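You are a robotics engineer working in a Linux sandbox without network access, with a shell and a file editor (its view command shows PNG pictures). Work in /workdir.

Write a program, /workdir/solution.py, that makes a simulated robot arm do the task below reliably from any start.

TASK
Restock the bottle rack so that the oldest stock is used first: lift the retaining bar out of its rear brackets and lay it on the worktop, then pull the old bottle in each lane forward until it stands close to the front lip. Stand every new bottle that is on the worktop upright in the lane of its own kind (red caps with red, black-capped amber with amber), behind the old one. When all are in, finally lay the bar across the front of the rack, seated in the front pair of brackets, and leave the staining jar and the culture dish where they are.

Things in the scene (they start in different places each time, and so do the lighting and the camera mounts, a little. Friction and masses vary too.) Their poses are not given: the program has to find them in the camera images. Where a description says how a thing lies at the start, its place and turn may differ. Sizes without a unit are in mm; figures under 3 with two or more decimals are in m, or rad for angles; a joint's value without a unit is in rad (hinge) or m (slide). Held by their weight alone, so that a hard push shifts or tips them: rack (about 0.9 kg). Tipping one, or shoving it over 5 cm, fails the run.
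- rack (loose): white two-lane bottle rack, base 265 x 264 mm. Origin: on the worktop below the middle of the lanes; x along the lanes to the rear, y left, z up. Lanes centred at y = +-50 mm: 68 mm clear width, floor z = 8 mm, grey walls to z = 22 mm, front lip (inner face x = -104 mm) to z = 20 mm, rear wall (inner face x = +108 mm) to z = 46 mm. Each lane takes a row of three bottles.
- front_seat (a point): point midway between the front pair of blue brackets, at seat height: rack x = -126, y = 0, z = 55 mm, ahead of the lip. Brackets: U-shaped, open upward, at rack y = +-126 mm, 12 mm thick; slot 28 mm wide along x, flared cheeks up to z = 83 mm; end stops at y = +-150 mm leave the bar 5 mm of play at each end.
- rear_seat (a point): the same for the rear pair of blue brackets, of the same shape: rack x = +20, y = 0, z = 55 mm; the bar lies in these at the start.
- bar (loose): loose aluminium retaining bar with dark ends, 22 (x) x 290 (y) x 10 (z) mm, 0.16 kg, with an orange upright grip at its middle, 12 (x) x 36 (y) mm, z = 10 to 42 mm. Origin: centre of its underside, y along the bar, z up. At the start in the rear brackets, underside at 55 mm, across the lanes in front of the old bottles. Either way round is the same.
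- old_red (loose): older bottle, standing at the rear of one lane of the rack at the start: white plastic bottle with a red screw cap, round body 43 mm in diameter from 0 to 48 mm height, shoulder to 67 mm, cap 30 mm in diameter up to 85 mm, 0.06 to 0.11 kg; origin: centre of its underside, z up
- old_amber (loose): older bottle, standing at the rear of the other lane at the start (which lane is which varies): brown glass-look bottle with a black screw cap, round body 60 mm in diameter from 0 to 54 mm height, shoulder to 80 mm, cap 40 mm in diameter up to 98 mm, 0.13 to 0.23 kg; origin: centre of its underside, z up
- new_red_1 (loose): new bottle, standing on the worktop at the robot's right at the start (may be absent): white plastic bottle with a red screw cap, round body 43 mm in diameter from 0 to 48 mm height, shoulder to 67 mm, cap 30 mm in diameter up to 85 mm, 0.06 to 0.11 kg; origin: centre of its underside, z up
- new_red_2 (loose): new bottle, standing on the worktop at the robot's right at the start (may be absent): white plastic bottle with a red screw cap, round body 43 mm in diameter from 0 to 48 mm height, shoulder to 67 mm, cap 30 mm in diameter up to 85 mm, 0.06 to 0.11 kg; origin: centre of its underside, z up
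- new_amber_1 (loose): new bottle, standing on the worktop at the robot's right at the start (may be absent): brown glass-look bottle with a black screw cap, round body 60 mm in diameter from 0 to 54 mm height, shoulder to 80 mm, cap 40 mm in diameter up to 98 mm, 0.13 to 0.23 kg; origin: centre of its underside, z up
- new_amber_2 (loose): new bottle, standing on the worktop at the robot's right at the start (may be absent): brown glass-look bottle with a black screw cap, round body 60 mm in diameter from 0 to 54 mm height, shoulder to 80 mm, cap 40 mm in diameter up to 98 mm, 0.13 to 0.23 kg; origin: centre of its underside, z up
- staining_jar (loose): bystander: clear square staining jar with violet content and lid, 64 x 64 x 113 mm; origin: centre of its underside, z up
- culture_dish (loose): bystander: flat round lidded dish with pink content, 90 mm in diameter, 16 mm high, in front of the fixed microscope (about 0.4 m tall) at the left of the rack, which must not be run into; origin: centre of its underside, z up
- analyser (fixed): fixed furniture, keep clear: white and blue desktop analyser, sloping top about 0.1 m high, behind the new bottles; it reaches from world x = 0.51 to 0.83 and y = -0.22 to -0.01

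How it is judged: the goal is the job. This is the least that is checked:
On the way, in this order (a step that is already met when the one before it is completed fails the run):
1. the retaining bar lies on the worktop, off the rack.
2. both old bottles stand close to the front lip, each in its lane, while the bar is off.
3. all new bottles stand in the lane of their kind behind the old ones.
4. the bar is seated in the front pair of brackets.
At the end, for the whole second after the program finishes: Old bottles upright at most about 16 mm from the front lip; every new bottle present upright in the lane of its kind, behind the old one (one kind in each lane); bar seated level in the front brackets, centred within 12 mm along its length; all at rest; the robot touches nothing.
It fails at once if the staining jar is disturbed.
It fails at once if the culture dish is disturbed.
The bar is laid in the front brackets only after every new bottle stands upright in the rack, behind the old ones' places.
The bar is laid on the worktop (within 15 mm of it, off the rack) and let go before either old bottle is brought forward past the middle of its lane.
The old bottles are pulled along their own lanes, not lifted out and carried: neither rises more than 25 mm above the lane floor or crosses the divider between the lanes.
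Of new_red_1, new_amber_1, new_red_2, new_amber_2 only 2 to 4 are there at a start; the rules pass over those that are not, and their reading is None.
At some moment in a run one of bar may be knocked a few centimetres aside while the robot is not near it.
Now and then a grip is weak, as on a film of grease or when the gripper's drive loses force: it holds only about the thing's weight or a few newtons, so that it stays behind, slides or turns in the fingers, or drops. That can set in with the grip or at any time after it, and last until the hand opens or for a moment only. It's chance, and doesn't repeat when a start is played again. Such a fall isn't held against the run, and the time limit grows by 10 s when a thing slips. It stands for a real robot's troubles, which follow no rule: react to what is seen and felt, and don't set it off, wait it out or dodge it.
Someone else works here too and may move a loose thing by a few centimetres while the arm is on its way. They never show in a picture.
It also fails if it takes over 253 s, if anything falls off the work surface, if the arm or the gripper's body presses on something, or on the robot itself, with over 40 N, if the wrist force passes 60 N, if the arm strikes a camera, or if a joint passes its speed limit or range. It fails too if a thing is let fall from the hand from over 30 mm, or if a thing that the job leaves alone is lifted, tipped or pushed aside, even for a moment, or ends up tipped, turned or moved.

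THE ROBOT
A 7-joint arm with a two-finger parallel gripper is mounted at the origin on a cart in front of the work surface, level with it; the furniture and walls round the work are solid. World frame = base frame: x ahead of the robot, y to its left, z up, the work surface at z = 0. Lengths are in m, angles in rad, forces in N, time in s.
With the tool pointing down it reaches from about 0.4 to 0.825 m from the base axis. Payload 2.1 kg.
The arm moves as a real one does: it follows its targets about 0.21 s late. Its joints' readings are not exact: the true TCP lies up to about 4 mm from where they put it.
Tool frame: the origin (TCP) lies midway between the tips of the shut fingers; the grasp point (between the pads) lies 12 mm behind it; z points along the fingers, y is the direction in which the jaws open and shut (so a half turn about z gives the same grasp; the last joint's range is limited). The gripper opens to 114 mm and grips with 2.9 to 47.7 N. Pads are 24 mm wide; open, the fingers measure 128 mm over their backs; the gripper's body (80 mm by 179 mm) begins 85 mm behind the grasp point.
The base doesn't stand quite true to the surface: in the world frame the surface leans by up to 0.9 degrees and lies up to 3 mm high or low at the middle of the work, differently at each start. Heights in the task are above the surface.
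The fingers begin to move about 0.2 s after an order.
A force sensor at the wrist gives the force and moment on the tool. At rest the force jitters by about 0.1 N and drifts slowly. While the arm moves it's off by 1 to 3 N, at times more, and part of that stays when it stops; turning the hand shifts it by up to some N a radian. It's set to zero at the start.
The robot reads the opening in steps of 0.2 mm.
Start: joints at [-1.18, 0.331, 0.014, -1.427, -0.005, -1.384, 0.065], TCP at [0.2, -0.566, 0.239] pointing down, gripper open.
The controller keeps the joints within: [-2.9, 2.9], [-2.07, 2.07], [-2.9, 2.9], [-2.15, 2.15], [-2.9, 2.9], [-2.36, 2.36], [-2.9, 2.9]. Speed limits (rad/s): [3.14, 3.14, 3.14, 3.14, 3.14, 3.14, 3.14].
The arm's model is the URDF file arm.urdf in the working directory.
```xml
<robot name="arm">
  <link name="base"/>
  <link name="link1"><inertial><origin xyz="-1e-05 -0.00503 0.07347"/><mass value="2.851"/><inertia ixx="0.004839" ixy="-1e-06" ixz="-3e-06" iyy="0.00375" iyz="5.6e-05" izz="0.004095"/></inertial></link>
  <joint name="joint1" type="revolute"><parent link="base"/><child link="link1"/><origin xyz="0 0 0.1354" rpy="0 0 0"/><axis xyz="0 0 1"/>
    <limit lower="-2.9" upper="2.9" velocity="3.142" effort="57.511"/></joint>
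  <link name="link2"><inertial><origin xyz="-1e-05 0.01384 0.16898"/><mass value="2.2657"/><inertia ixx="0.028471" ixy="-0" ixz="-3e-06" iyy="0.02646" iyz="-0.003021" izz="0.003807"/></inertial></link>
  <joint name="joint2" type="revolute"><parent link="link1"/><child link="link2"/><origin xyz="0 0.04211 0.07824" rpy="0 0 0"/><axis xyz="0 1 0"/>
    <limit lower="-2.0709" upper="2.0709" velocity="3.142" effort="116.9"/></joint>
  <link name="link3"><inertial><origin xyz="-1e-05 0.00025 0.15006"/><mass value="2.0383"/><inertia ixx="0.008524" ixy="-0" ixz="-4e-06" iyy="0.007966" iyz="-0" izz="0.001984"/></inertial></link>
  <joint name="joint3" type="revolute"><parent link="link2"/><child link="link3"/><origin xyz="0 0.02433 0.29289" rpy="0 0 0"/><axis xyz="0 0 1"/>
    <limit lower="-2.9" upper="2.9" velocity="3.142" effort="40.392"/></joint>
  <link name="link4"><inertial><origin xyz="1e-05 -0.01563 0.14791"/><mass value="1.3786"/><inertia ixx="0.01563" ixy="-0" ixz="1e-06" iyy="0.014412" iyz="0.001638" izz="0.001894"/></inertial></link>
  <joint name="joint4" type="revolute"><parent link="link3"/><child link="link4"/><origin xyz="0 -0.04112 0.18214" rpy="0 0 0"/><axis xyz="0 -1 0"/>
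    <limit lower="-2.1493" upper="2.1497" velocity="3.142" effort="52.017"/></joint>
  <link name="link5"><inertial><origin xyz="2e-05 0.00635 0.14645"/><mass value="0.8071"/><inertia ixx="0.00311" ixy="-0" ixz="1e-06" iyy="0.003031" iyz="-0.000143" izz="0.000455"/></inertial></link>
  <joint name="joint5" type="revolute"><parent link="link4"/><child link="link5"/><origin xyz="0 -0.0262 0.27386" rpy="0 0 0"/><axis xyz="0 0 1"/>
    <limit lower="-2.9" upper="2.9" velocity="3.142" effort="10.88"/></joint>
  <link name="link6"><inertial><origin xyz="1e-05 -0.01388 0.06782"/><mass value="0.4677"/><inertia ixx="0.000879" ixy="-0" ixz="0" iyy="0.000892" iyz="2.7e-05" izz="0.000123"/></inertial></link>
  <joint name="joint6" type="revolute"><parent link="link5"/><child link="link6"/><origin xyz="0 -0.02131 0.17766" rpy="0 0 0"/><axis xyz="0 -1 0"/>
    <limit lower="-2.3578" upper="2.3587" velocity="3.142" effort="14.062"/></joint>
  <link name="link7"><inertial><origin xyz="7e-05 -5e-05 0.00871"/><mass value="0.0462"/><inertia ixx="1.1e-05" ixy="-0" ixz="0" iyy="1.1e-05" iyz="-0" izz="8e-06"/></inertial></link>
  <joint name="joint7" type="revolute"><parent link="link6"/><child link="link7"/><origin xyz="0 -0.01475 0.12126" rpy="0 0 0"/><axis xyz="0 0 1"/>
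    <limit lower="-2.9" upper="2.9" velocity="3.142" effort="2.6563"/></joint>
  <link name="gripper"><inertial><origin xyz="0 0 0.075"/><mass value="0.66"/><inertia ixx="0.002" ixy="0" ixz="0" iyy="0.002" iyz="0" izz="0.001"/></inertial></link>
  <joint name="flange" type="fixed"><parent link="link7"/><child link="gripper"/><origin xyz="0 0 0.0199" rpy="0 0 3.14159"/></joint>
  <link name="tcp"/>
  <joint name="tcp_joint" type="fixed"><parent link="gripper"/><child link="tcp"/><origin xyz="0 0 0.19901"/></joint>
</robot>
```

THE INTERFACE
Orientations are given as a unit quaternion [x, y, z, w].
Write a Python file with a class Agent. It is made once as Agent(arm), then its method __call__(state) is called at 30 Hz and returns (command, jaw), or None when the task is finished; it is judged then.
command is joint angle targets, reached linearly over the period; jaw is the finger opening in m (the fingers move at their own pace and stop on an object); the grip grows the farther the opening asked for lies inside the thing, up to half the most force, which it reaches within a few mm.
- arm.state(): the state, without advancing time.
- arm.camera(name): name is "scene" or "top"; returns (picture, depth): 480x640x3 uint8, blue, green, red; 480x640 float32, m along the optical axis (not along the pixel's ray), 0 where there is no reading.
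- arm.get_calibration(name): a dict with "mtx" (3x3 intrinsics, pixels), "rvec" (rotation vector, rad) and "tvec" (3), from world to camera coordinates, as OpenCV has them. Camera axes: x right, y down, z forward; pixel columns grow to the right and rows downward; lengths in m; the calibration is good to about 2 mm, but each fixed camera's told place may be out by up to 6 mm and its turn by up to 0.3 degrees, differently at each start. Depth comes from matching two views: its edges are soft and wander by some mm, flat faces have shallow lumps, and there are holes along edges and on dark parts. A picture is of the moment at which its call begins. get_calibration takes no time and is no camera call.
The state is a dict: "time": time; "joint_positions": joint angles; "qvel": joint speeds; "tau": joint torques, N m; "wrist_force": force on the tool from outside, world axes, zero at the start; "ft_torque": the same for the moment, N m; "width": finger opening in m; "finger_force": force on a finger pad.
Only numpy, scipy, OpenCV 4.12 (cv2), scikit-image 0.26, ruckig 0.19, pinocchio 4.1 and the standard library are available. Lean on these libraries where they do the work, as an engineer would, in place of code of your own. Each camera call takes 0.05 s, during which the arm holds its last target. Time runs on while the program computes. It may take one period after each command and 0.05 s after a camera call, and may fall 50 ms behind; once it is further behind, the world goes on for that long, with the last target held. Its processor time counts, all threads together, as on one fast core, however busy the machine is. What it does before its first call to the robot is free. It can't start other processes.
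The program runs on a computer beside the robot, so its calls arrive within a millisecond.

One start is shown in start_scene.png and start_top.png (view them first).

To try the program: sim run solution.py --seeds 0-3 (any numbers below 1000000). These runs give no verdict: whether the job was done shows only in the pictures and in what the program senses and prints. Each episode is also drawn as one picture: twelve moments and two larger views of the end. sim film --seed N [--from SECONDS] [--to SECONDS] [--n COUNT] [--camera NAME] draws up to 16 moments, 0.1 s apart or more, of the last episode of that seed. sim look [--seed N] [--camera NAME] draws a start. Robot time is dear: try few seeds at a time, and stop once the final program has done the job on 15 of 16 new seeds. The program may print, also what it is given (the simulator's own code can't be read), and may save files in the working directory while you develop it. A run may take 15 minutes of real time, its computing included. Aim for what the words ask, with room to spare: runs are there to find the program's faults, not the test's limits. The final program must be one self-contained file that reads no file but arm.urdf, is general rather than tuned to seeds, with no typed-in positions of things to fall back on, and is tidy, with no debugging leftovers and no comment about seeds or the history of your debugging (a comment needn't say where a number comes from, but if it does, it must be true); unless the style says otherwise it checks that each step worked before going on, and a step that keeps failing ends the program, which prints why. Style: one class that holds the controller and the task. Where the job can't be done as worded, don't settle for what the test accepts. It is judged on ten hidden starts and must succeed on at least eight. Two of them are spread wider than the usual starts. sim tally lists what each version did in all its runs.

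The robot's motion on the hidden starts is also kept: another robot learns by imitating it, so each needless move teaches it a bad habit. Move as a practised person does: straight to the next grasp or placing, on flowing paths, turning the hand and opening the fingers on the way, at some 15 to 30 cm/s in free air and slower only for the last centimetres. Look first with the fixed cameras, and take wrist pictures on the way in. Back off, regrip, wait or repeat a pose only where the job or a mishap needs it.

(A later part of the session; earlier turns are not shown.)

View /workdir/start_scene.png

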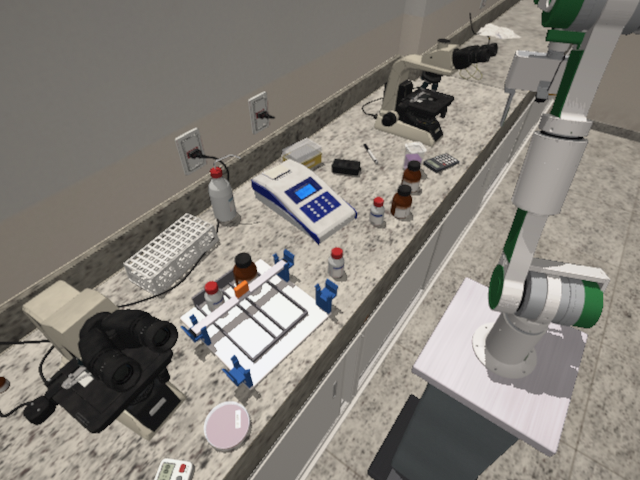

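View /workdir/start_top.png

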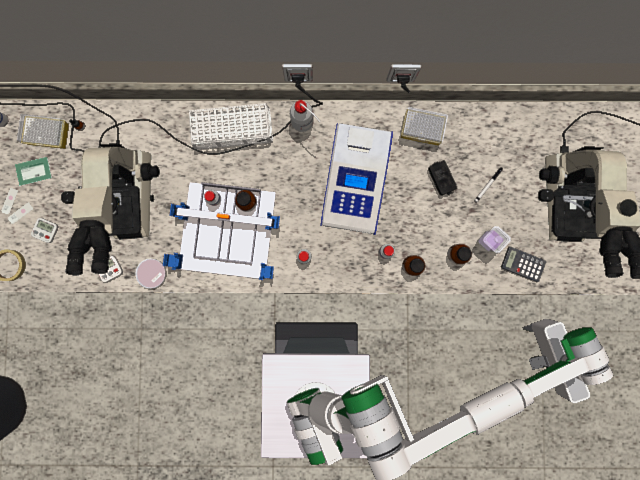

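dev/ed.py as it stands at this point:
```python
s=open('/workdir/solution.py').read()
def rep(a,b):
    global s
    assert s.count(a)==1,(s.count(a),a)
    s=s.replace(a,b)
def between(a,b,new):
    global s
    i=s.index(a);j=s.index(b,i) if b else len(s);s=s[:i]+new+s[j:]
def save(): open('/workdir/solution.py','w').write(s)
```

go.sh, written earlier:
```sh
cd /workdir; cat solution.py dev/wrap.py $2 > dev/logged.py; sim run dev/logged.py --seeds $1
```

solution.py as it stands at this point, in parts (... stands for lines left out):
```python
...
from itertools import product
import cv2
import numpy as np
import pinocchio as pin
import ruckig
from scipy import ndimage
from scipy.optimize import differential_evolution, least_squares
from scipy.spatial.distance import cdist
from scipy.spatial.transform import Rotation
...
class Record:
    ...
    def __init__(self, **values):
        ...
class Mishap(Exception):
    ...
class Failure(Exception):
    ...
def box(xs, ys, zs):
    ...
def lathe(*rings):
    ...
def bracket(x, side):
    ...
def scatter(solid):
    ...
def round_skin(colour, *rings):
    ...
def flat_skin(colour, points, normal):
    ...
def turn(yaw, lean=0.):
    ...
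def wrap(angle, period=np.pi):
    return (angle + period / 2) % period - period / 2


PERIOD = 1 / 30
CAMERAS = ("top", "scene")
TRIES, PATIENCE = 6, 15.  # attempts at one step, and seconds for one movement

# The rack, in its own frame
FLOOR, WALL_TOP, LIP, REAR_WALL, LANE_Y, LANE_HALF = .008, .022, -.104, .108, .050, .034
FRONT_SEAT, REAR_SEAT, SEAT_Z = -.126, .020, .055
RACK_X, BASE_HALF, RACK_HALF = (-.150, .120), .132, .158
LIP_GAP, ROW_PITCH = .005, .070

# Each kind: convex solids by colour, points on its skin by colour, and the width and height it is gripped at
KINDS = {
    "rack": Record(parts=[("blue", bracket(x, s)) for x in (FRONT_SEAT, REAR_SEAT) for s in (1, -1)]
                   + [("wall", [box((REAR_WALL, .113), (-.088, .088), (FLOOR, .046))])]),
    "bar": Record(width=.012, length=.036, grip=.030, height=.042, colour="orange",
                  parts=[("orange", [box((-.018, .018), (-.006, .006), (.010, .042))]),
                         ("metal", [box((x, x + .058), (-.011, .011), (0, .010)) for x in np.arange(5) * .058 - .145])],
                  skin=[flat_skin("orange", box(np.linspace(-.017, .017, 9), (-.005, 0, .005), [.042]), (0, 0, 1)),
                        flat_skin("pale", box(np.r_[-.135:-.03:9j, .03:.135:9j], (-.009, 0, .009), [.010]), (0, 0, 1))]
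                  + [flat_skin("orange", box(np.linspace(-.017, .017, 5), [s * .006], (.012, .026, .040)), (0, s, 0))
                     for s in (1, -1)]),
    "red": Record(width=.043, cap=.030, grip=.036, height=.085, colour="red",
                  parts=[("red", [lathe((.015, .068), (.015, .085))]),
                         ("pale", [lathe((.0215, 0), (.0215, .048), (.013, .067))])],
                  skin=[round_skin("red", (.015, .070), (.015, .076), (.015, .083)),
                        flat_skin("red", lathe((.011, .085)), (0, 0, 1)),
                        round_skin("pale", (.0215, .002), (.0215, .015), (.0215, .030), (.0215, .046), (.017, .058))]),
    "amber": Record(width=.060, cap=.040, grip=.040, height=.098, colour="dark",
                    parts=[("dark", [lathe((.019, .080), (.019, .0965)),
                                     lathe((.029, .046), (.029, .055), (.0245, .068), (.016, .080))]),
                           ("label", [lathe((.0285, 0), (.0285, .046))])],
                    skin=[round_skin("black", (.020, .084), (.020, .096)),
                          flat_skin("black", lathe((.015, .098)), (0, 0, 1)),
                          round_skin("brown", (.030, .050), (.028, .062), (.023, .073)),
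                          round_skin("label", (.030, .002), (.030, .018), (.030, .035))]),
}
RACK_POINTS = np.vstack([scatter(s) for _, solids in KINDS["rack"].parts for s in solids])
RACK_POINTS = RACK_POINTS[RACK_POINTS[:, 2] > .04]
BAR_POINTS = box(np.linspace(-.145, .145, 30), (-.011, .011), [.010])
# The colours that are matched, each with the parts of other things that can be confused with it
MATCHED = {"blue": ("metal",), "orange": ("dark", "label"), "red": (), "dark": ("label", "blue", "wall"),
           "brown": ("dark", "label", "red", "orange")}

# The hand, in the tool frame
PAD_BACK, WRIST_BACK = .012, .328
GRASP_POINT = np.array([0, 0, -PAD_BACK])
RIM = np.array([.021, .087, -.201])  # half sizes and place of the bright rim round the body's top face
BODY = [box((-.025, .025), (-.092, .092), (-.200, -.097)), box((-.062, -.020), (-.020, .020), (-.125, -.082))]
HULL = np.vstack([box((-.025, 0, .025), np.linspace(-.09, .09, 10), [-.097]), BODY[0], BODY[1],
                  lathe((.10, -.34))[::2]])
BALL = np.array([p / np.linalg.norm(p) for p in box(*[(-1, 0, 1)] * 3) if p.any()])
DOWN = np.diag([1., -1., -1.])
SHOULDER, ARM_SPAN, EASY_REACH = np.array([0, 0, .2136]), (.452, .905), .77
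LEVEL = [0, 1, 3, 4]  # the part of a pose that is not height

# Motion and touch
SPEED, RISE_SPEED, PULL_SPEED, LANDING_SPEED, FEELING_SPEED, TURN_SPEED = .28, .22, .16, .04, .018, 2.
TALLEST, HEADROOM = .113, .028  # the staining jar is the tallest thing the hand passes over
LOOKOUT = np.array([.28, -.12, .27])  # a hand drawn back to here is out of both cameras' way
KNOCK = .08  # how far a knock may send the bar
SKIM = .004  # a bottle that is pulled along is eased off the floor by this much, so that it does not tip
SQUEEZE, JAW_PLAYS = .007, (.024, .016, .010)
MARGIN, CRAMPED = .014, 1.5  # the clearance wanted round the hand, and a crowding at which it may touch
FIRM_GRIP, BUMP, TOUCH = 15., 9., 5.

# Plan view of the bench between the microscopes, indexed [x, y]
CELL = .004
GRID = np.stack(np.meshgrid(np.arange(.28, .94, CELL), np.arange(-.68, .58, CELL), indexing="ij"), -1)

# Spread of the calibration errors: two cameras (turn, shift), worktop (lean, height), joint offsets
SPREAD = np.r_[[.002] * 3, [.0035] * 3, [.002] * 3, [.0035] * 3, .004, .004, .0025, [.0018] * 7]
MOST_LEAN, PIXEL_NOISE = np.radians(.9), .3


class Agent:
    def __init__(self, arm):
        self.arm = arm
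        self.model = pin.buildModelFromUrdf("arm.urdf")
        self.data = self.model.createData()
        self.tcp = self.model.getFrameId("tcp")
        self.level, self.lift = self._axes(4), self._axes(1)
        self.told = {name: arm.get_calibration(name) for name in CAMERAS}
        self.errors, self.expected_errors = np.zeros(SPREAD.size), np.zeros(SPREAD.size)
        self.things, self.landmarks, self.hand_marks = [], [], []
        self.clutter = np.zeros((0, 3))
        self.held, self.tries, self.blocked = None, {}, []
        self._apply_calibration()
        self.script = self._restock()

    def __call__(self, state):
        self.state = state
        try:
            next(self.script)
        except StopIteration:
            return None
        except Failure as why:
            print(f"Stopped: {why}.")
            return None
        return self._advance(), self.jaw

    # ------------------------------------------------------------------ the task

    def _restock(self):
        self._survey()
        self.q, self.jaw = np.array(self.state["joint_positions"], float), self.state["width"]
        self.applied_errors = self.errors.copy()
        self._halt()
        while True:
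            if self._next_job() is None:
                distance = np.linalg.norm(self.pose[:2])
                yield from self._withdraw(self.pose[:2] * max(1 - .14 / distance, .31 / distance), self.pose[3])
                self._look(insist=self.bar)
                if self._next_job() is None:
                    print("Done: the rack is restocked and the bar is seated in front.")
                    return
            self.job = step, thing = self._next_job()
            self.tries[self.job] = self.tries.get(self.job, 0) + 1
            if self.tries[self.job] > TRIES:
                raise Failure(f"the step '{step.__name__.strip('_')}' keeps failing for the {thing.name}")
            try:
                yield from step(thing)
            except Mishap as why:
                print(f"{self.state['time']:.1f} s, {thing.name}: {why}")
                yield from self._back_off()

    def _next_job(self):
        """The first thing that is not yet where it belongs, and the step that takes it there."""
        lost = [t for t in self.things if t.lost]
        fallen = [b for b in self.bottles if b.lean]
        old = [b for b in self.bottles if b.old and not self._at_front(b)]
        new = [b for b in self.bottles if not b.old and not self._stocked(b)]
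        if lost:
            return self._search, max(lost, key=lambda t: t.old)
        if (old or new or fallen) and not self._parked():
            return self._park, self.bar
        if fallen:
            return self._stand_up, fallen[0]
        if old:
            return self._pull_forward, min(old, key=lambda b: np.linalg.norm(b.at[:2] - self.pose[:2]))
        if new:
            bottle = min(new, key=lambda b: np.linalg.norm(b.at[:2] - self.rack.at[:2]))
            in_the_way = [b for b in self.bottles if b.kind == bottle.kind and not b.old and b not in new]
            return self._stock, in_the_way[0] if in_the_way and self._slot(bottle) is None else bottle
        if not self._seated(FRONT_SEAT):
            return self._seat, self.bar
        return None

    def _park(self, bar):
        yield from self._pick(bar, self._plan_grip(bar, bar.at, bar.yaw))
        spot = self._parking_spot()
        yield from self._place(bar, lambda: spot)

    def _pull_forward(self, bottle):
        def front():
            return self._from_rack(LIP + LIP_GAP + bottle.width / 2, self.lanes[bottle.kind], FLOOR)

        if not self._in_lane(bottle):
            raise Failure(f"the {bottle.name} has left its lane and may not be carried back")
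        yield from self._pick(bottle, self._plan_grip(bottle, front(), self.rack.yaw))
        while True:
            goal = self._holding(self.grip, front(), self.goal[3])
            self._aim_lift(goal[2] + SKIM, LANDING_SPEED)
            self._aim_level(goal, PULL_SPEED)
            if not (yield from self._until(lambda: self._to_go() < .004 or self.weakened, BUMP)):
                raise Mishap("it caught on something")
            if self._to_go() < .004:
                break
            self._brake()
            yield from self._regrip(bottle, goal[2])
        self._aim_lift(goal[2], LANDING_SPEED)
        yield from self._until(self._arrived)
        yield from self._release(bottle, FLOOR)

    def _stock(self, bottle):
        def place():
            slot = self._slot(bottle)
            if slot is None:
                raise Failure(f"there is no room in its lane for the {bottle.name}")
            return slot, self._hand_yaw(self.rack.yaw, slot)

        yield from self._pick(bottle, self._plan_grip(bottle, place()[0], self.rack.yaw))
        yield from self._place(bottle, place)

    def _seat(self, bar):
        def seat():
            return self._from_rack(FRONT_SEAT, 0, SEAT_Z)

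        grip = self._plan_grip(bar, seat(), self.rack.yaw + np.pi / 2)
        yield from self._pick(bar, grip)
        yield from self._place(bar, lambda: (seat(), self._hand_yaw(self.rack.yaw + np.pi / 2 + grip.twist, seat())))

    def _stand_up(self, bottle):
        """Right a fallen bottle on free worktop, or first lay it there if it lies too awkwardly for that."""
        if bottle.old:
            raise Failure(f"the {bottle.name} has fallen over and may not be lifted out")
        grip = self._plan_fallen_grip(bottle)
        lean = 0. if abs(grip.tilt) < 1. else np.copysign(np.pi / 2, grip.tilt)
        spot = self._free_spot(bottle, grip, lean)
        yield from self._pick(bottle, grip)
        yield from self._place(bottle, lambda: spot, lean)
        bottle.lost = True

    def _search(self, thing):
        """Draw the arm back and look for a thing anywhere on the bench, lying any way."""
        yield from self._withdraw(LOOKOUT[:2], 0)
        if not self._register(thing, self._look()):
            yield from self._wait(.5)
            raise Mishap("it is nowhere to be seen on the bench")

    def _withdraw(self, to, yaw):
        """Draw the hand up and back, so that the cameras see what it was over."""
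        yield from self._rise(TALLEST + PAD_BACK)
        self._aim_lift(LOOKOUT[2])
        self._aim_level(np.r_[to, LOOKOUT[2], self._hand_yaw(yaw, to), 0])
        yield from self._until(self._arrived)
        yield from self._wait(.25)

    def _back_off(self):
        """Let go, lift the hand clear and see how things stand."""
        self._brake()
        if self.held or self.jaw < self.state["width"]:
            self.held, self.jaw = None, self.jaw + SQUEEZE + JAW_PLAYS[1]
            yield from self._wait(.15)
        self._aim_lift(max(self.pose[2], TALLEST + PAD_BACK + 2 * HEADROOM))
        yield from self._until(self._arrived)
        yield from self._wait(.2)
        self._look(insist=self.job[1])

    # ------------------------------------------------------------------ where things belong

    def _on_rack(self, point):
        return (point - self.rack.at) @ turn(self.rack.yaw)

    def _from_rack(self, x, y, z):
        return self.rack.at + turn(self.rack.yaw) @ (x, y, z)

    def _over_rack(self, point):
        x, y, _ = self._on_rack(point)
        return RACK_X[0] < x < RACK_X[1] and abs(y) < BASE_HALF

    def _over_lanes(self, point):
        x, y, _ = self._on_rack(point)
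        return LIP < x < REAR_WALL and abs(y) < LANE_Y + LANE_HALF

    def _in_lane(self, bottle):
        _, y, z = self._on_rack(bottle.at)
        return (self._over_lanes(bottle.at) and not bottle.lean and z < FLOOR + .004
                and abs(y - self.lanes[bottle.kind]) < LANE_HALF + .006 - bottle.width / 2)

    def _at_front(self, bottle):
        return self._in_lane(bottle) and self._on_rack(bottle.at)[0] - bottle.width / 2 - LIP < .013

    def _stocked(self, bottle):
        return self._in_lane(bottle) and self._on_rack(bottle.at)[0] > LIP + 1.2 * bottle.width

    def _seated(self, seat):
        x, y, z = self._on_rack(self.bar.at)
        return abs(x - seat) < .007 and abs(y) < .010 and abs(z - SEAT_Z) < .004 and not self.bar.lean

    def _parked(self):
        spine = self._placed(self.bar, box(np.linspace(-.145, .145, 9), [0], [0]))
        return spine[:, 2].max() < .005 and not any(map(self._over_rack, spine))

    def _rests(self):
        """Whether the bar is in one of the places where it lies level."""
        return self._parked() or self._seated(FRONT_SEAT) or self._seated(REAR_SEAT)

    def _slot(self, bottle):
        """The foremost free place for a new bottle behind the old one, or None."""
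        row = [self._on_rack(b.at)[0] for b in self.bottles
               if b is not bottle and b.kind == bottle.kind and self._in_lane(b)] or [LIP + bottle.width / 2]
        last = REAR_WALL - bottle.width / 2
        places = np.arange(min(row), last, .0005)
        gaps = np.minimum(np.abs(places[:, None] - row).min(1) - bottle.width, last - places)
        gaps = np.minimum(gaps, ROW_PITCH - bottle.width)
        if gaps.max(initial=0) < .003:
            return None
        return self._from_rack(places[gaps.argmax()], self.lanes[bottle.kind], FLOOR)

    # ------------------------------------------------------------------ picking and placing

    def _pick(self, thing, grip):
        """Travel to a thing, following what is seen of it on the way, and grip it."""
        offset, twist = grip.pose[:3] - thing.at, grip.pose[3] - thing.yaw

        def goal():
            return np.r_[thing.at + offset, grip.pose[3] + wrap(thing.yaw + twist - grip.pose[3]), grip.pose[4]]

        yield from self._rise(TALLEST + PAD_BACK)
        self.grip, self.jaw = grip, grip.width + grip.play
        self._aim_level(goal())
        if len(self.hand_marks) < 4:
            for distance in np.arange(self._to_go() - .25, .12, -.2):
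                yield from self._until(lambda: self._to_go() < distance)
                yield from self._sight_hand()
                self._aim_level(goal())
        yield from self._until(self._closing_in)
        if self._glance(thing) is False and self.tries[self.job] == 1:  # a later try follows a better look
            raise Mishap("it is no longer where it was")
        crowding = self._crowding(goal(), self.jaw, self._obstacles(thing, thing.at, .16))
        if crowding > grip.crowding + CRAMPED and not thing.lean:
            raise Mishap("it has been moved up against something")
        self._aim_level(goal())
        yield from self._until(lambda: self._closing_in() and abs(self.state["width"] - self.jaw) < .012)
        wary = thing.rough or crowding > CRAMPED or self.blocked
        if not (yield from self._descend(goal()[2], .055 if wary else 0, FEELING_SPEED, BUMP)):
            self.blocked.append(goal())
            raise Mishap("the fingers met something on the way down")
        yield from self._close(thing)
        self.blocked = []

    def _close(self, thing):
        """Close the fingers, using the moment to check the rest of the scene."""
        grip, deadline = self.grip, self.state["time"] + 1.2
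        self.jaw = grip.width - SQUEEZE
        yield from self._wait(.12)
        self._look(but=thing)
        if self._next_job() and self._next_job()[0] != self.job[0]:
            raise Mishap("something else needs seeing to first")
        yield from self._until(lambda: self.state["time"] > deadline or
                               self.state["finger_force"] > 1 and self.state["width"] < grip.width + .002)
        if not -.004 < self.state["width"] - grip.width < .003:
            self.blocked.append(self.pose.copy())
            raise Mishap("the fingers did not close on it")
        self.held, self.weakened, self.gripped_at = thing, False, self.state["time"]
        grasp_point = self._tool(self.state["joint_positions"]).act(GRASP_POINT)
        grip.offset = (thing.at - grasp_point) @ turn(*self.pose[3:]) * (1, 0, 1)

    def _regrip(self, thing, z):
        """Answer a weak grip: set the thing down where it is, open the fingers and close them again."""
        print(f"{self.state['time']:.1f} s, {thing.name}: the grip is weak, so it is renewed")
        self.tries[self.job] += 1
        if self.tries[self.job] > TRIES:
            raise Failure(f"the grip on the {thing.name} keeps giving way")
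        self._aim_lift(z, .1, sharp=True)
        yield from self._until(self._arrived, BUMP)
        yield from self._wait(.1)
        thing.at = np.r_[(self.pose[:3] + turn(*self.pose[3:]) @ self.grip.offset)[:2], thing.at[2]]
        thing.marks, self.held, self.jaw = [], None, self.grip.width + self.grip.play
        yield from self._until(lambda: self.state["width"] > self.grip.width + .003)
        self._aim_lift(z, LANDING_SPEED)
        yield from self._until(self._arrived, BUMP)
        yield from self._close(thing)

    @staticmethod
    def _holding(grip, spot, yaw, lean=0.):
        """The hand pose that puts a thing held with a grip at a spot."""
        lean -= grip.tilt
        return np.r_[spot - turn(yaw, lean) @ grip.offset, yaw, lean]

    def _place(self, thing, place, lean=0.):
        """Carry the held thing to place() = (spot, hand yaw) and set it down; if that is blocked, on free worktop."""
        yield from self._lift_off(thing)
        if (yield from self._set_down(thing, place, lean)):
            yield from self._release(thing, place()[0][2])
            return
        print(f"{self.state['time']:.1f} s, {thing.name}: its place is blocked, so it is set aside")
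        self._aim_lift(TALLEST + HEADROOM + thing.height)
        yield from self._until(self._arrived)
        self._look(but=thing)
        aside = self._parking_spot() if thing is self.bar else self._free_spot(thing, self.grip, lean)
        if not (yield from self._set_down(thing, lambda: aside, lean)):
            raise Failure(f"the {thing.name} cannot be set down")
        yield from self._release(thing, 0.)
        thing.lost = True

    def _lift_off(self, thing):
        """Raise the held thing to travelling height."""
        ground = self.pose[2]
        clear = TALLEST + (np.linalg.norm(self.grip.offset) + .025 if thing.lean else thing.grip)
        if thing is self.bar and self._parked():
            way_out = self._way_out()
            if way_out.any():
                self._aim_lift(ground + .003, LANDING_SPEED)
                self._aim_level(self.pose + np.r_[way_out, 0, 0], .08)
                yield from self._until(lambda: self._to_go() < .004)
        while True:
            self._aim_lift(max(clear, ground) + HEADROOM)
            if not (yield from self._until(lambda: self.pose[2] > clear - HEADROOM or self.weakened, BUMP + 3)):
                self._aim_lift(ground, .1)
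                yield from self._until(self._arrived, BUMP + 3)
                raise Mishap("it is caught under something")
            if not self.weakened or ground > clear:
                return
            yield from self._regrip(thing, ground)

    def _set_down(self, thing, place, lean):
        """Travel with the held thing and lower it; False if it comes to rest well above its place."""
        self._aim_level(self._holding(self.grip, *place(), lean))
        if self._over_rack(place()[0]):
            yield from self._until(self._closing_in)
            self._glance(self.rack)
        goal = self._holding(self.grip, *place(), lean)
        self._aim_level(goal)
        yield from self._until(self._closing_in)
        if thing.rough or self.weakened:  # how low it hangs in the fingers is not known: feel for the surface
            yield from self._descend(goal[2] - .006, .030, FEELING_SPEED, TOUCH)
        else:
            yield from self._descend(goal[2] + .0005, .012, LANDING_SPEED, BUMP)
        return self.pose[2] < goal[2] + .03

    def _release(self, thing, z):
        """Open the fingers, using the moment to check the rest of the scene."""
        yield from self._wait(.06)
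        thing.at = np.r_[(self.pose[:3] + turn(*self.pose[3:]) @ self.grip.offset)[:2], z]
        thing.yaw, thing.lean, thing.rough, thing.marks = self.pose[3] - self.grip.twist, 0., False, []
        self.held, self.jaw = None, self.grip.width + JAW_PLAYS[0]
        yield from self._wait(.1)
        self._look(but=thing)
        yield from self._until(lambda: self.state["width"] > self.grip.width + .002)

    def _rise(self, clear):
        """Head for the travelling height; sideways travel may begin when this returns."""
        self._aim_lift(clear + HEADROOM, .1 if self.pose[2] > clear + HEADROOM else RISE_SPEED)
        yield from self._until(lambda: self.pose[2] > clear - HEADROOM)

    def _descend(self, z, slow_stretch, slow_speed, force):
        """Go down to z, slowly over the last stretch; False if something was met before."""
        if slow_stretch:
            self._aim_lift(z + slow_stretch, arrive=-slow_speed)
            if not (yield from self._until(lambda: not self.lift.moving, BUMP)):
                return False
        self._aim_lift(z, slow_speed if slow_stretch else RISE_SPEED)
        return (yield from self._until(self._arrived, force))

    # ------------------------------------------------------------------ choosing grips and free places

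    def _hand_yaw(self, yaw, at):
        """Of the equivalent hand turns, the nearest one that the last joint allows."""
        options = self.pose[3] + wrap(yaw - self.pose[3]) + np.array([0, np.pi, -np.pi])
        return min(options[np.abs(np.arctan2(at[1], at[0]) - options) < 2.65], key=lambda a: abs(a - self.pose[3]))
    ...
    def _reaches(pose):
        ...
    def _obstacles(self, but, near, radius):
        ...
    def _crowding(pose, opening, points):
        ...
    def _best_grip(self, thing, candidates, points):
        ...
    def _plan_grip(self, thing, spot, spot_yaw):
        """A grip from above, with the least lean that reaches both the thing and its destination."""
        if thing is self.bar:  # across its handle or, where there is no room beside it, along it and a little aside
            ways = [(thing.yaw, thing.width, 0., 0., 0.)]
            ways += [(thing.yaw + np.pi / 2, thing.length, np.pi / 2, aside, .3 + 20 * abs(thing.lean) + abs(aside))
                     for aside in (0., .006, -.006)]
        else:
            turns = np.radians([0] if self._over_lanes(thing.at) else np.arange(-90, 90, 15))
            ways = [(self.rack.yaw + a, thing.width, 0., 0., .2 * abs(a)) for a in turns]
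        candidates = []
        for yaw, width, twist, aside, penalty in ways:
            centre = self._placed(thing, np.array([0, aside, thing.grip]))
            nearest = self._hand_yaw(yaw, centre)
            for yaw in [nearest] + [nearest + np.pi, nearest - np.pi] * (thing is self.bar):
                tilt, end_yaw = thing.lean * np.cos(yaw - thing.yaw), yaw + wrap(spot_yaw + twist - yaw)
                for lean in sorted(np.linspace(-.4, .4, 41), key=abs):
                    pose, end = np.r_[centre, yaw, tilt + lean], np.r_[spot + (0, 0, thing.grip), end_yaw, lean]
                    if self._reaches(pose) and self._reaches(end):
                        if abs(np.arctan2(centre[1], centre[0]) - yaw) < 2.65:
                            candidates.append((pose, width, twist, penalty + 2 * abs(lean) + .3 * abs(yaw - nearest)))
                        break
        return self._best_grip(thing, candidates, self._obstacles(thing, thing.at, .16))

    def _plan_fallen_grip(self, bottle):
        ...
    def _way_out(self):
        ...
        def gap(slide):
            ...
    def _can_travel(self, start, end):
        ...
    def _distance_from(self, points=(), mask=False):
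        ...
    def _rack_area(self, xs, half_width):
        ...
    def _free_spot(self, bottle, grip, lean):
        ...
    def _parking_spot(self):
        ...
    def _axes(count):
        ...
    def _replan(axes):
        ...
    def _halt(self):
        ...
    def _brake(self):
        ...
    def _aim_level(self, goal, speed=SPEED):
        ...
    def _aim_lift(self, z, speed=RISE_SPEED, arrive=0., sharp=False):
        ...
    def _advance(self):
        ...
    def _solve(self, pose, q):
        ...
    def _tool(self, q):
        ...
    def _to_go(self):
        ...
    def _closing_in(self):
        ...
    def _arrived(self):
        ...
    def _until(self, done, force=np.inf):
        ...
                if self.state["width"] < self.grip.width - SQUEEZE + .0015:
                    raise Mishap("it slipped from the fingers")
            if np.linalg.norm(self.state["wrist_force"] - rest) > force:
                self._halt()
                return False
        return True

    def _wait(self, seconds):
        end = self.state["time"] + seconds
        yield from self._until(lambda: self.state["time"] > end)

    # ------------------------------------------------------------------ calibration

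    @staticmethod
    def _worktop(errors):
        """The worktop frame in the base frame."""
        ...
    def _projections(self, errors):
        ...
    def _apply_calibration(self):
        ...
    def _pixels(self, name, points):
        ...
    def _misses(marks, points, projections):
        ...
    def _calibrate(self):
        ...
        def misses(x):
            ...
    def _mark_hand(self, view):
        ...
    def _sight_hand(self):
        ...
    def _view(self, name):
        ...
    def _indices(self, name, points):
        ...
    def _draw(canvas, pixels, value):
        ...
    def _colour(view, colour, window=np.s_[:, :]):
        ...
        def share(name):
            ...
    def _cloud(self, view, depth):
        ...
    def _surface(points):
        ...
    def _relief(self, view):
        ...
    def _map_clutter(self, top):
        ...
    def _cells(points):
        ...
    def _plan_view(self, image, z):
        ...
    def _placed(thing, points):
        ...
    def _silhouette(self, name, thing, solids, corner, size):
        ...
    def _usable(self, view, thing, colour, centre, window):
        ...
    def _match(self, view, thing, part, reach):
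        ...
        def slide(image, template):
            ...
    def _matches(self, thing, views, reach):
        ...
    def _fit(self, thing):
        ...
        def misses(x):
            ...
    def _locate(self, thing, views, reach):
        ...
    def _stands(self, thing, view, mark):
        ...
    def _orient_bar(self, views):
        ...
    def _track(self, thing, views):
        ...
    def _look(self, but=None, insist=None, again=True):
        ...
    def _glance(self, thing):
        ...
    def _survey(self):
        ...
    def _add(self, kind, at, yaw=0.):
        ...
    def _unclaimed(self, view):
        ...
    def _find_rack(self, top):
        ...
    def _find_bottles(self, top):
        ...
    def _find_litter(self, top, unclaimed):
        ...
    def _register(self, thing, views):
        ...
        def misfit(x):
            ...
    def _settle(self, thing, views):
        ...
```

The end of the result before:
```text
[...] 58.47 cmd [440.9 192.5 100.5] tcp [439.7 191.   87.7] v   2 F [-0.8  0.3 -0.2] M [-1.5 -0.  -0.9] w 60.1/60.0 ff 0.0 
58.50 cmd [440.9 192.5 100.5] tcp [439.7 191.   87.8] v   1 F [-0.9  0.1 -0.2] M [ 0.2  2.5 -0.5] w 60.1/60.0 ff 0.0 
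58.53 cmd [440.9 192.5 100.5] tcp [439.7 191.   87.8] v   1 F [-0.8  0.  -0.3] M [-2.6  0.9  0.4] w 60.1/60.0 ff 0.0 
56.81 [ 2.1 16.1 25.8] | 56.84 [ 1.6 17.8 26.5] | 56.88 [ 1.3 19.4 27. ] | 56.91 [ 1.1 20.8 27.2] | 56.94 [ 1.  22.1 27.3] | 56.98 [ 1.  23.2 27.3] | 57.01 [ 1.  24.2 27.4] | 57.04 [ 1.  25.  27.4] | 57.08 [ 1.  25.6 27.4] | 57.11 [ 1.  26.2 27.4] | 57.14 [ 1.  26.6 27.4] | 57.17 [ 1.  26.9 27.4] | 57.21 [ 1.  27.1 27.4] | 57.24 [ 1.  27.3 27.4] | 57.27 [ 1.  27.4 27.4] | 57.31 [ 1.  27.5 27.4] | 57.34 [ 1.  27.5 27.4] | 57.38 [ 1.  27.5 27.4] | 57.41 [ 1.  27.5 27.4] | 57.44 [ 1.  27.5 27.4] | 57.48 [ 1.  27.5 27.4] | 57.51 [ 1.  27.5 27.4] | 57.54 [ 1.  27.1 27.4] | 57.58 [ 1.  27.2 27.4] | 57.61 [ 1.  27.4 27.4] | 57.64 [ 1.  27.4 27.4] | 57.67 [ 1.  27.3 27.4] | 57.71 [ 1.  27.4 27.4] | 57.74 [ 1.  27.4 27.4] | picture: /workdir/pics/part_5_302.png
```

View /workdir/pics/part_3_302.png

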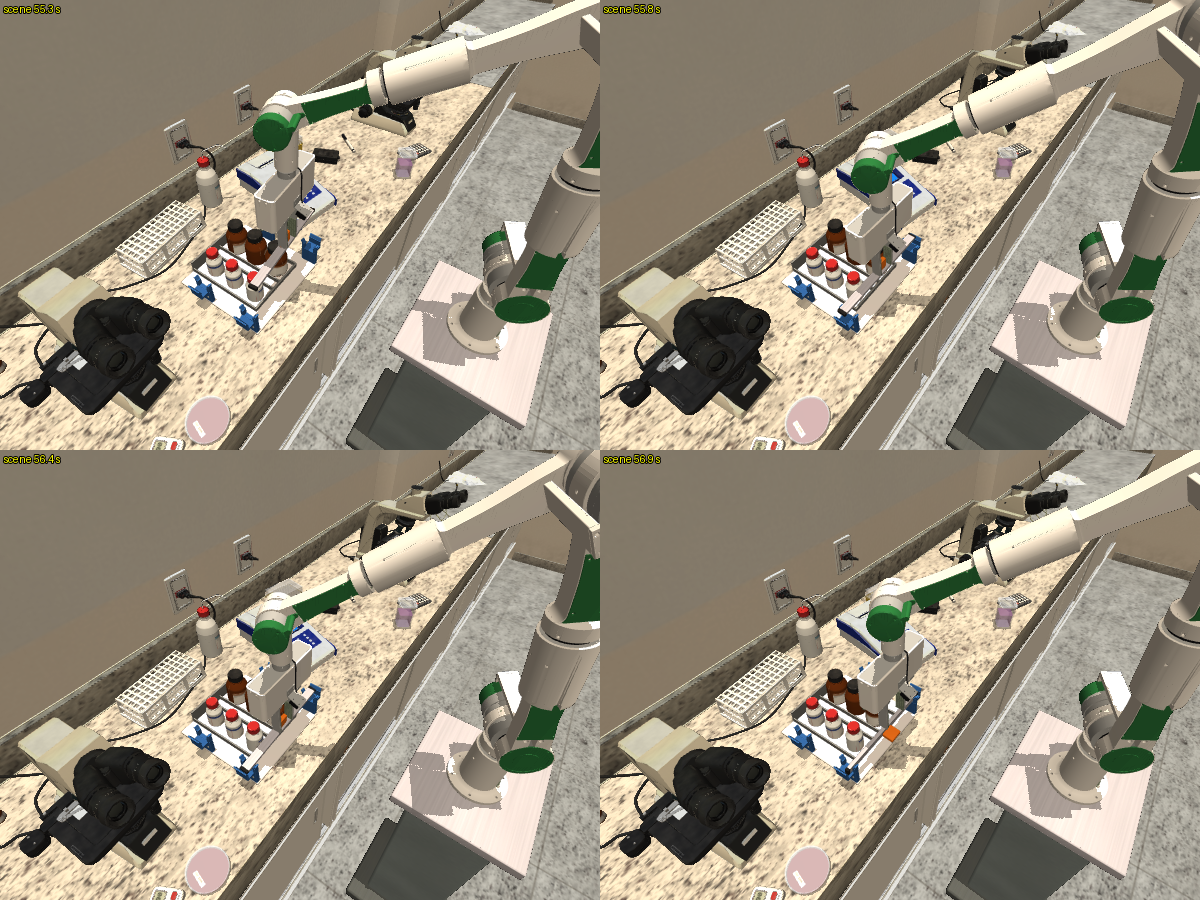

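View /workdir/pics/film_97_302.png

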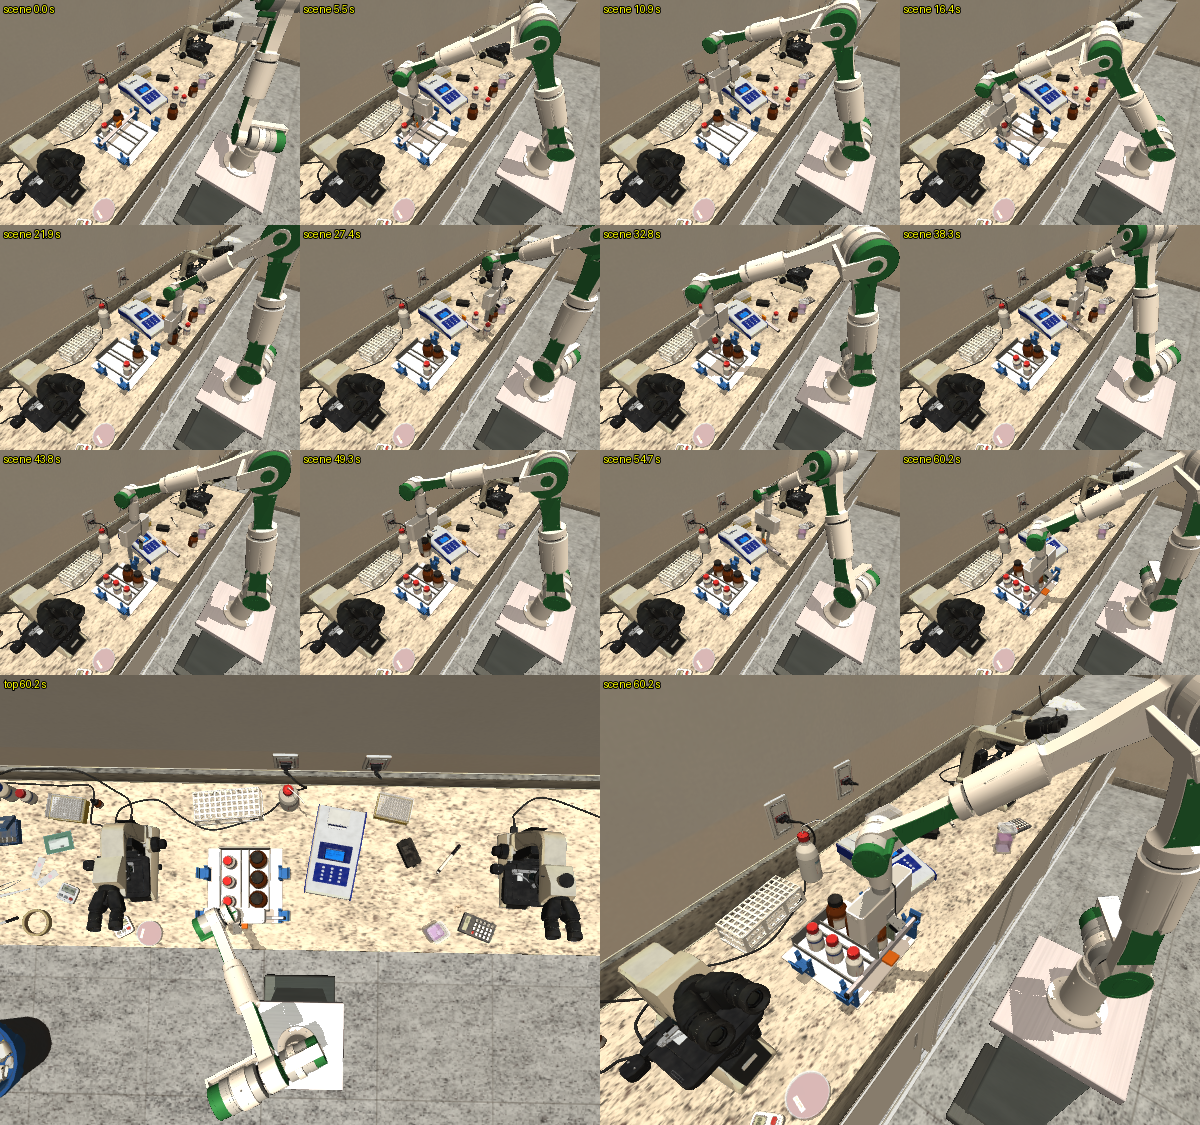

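```bash
cd /workdir/dev; python3 - <<'E'
from ed import *
rep('''            yield from self._descend(goal[2] + .0005, .012, LANDING_SPEED, BUMP)
        return self.pose[2] < goal[2] + .03
''','''            yield from self._descend(goal[2] + .0005, .012, LANDING_SPEED, BUMP)
        if self._over_rack(place()[0]) and SEATED < self.pose[2] - goal[2] < BLOCKED:
            yield from self._ease_in(thing, goal)
        return self.pose[2] - goal[2] < BLOCKED

    def _ease_in(self, thing, goal):
        """Get the held thing off the edge of its slot by trying to either side, first where the moment points."""
        x, y, _ = turn(self.rack.yaw).T
        across, along = (x, y) if thing is self.bar else (y, x)
        step = np.r_[across, 0, 0] * -np.copysign(.0035, along @ self.state["ft_torque"])
        for count in 1, -1, 2, -2, 0:
            self._aim_lift(self.pose[2] + .005, LANDING_SPEED)
            yield from self._until(self._arrived)
            self._aim_level(goal + count * step)
            yield from self._until(self._arrived)
            yield from self._wait(.15)
            yield from self._descend(goal[2], 0, LANDING_SPEED, BUMP)
            if self.pose[2] - goal[2] < SEATED:
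                return
''')
between('''    def _descend(self''','''    # ------------------------------------------------------------------ choosing''','''    def _descend(self, z, last_stretch, speed, force):
        """Go down to z, at the given speed over the last stretch or, without one, all the way; False on a touch."""
        def down():
            lag = self._tool(self.state["joint_positions"]).act(GRASP_POINT)[2] - z
            return self._arrived() and lag < (SEATED if self.held else 3 * SEATED)

        if last_stretch:
            self._aim_lift(z + last_stretch, arrive=-speed)
            if not (yield from self._until(lambda: not self.lift.moving, BUMP)):
                return False
        self._aim_lift(z, speed)
        return (yield from self._until(down, force))

''')
rep('''        wary = thing.rough or crowding > CRAMPED or self.blocked
        if not (yield from self._descend(goal()[2], .055 if wary else 0, FEELING_SPEED, BUMP)):
''','''        wary = thing.rough or crowding > CRAMPED or self.blocked
        if not (yield from self._descend(goal()[2], *((.055, FEELING_SPEED) if wary else (0, RISE_SPEED)), BUMP)):
''')
rep('''        yield from self._wait(.12)
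        self._look(but=thing)
''','''        if not (yield from self._wait(.12, BUMP)):
            self.blocked.append(self.pose.copy())
            raise Mishap("the fingers met something beside it")
        self._look(but=thing)
''')
rep('''    def _wait(self, seconds):
        end = self.state["time"] + seconds
        yield from self._until(lambda: self.state["time"] > end)
''','''    def _wait(self, seconds, force=np.inf):
        end = self.state["time"] + seconds
        return (yield from self._until(lambda: self.state["time"] > end, force))
''')
rep('''        yield from self._wait(.06)
        thing.at = np.r_''','''        thing.at = np.r_''')
rep('''        yield from self._until(self._arrived)
        yield from self._release(bottle, FLOOR)''','''        yield from self._until(self._arrived)
        yield from self._wait(.06)
        yield from self._release(bottle, FLOOR)''')
rep("FIRM_GRIP, BUMP","SEATED, BLOCKED = .006, .03  # a thing that stops less than this high is down, or more than that, on something else\nFIRM_GRIP, BUMP")
rep(".3 + 20 * abs(thing.lean) + abs(aside))","1 + 20 * abs(thing.lean) + abs(aside))")
save()
E
cd ..; awk 'length>120{print FNR}' solution.py; python3 dev/kin.py 1 | grep -c Done; cat > dev/exp4.py <<'E'
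_L=Agent
class Agent(_L):
    # deliberately mis-aim the last amber bottle and the bar, to exercise easing in
    def _set_down(s,thing,place,lean):
        sign=1 if int(s.log['cal']['top']['tvec'][0]*1e7)%2 else -1
        d=turn(s.rack.yaw)@((sign*.006,0,0) if thing is s.bar else (0,sign*.007,0) if thing.kind=='amber' else (0,0,0))*s._over_rack(place()[0])
        return (yield from super()._set_down(thing,lambda:(place()[0]+d,place()[1]),lean))
    def _ease_in(s,thing,goal):
        t=s.state['time'];print('ease',thing.name,'%.1f'%t,'high %.1f'%((s.pose[2]-goal[2])*1e3),s.state['wrist_force'],s.state['ft_torque']*100)
        yield from super()._ease_in(thing,goal);print('  ->','%.1f s'%(s.state['time']-t),((s.pose-goal)[:3]@turn(s.rack.yaw))*1e3)
E
bash dev/go.sh 302,13 dev/exp4.py
```

```text
40
seed 302: ran (65.94 s, 1.66 s of it while the program computed)
  peaks (forces smoothed over 0.04 s; joint_speed as a share of its limit): {'wrist_N': 27.97, 'joint_speed': 0.46}; upsets: ['new_red_1 was moved 35 mm at 1.6 s']
  printed:
    ease new amber bottle 24.4 high 14.6 [-1.7  1.5  8.4] [42.4 16.4  0.4]
      -> 1.5 s [-0.  -3.5  0. ]
    ease new amber bottle 50.0 high 12.4 [-1.1  0.5  8.7] [35.1 12.8 -0.4]
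      -> 1.4 s [ 0.  -3.5 -0. ]
    ease bar 58.3 high 18.2 [-7.4  1.  12. ] [-55.5 132.1   3.5]
      -> 4.0 s [-7. -0.  0.]
    Done: the rack is restocked and the bar is seated in front.
    /workdir/data/run_65277.pkl
       bar [-127.8    0.7   55. ] True 
       new red bottle [-7.4 51.5  8. ] True 
       new red bottle [61.  50.3  8. ] True 
       old red bottle [-76.8  50.5   8. ] True 
       new amber bottle [ 68.6 -46.2   8. ] True 
       new amber bottle [ -0.2 -47.1   8. ] True 
       old amber bottle [-69.  -49.4   8. ] True 
seed 13: ran (45.38 s, 1.06 s of it while the program computed)
  peaks (forces smoothed over 0.04 s; joint_speed as a share of its limit): {'wrist_N': 22.1, 'joint_speed': 0.64}; upsets: ['new_red_2 was moved 32 mm at 1.5 s']
  printed:
    ease bar 39.1 high 17.3 [-0.9 -0.3 12.9] [-43.5  60.3  -3. ]
      -> 2.8 s [3.5 0.  0. ]
    Done: the rack is restocked and the bar is seated in front.
    /workdir/data/run_44802.pkl
       bar [-127.8    1.5   55. ] True 
       new red bottle [-9.7 50.6  8. ] True 
       old red bottle [-77.6  50.5   8. ] True 
       new amber bottle [ -0.8 -55.    8. ] True 
       old amber bottle [-68.9 -49.4   8. ] True 
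seed 13 drawn, picture: /workdir/pics/film_99_13.png
seed 302 drawn, picture: /workdir/pics/film_99_302.png
2 run
```

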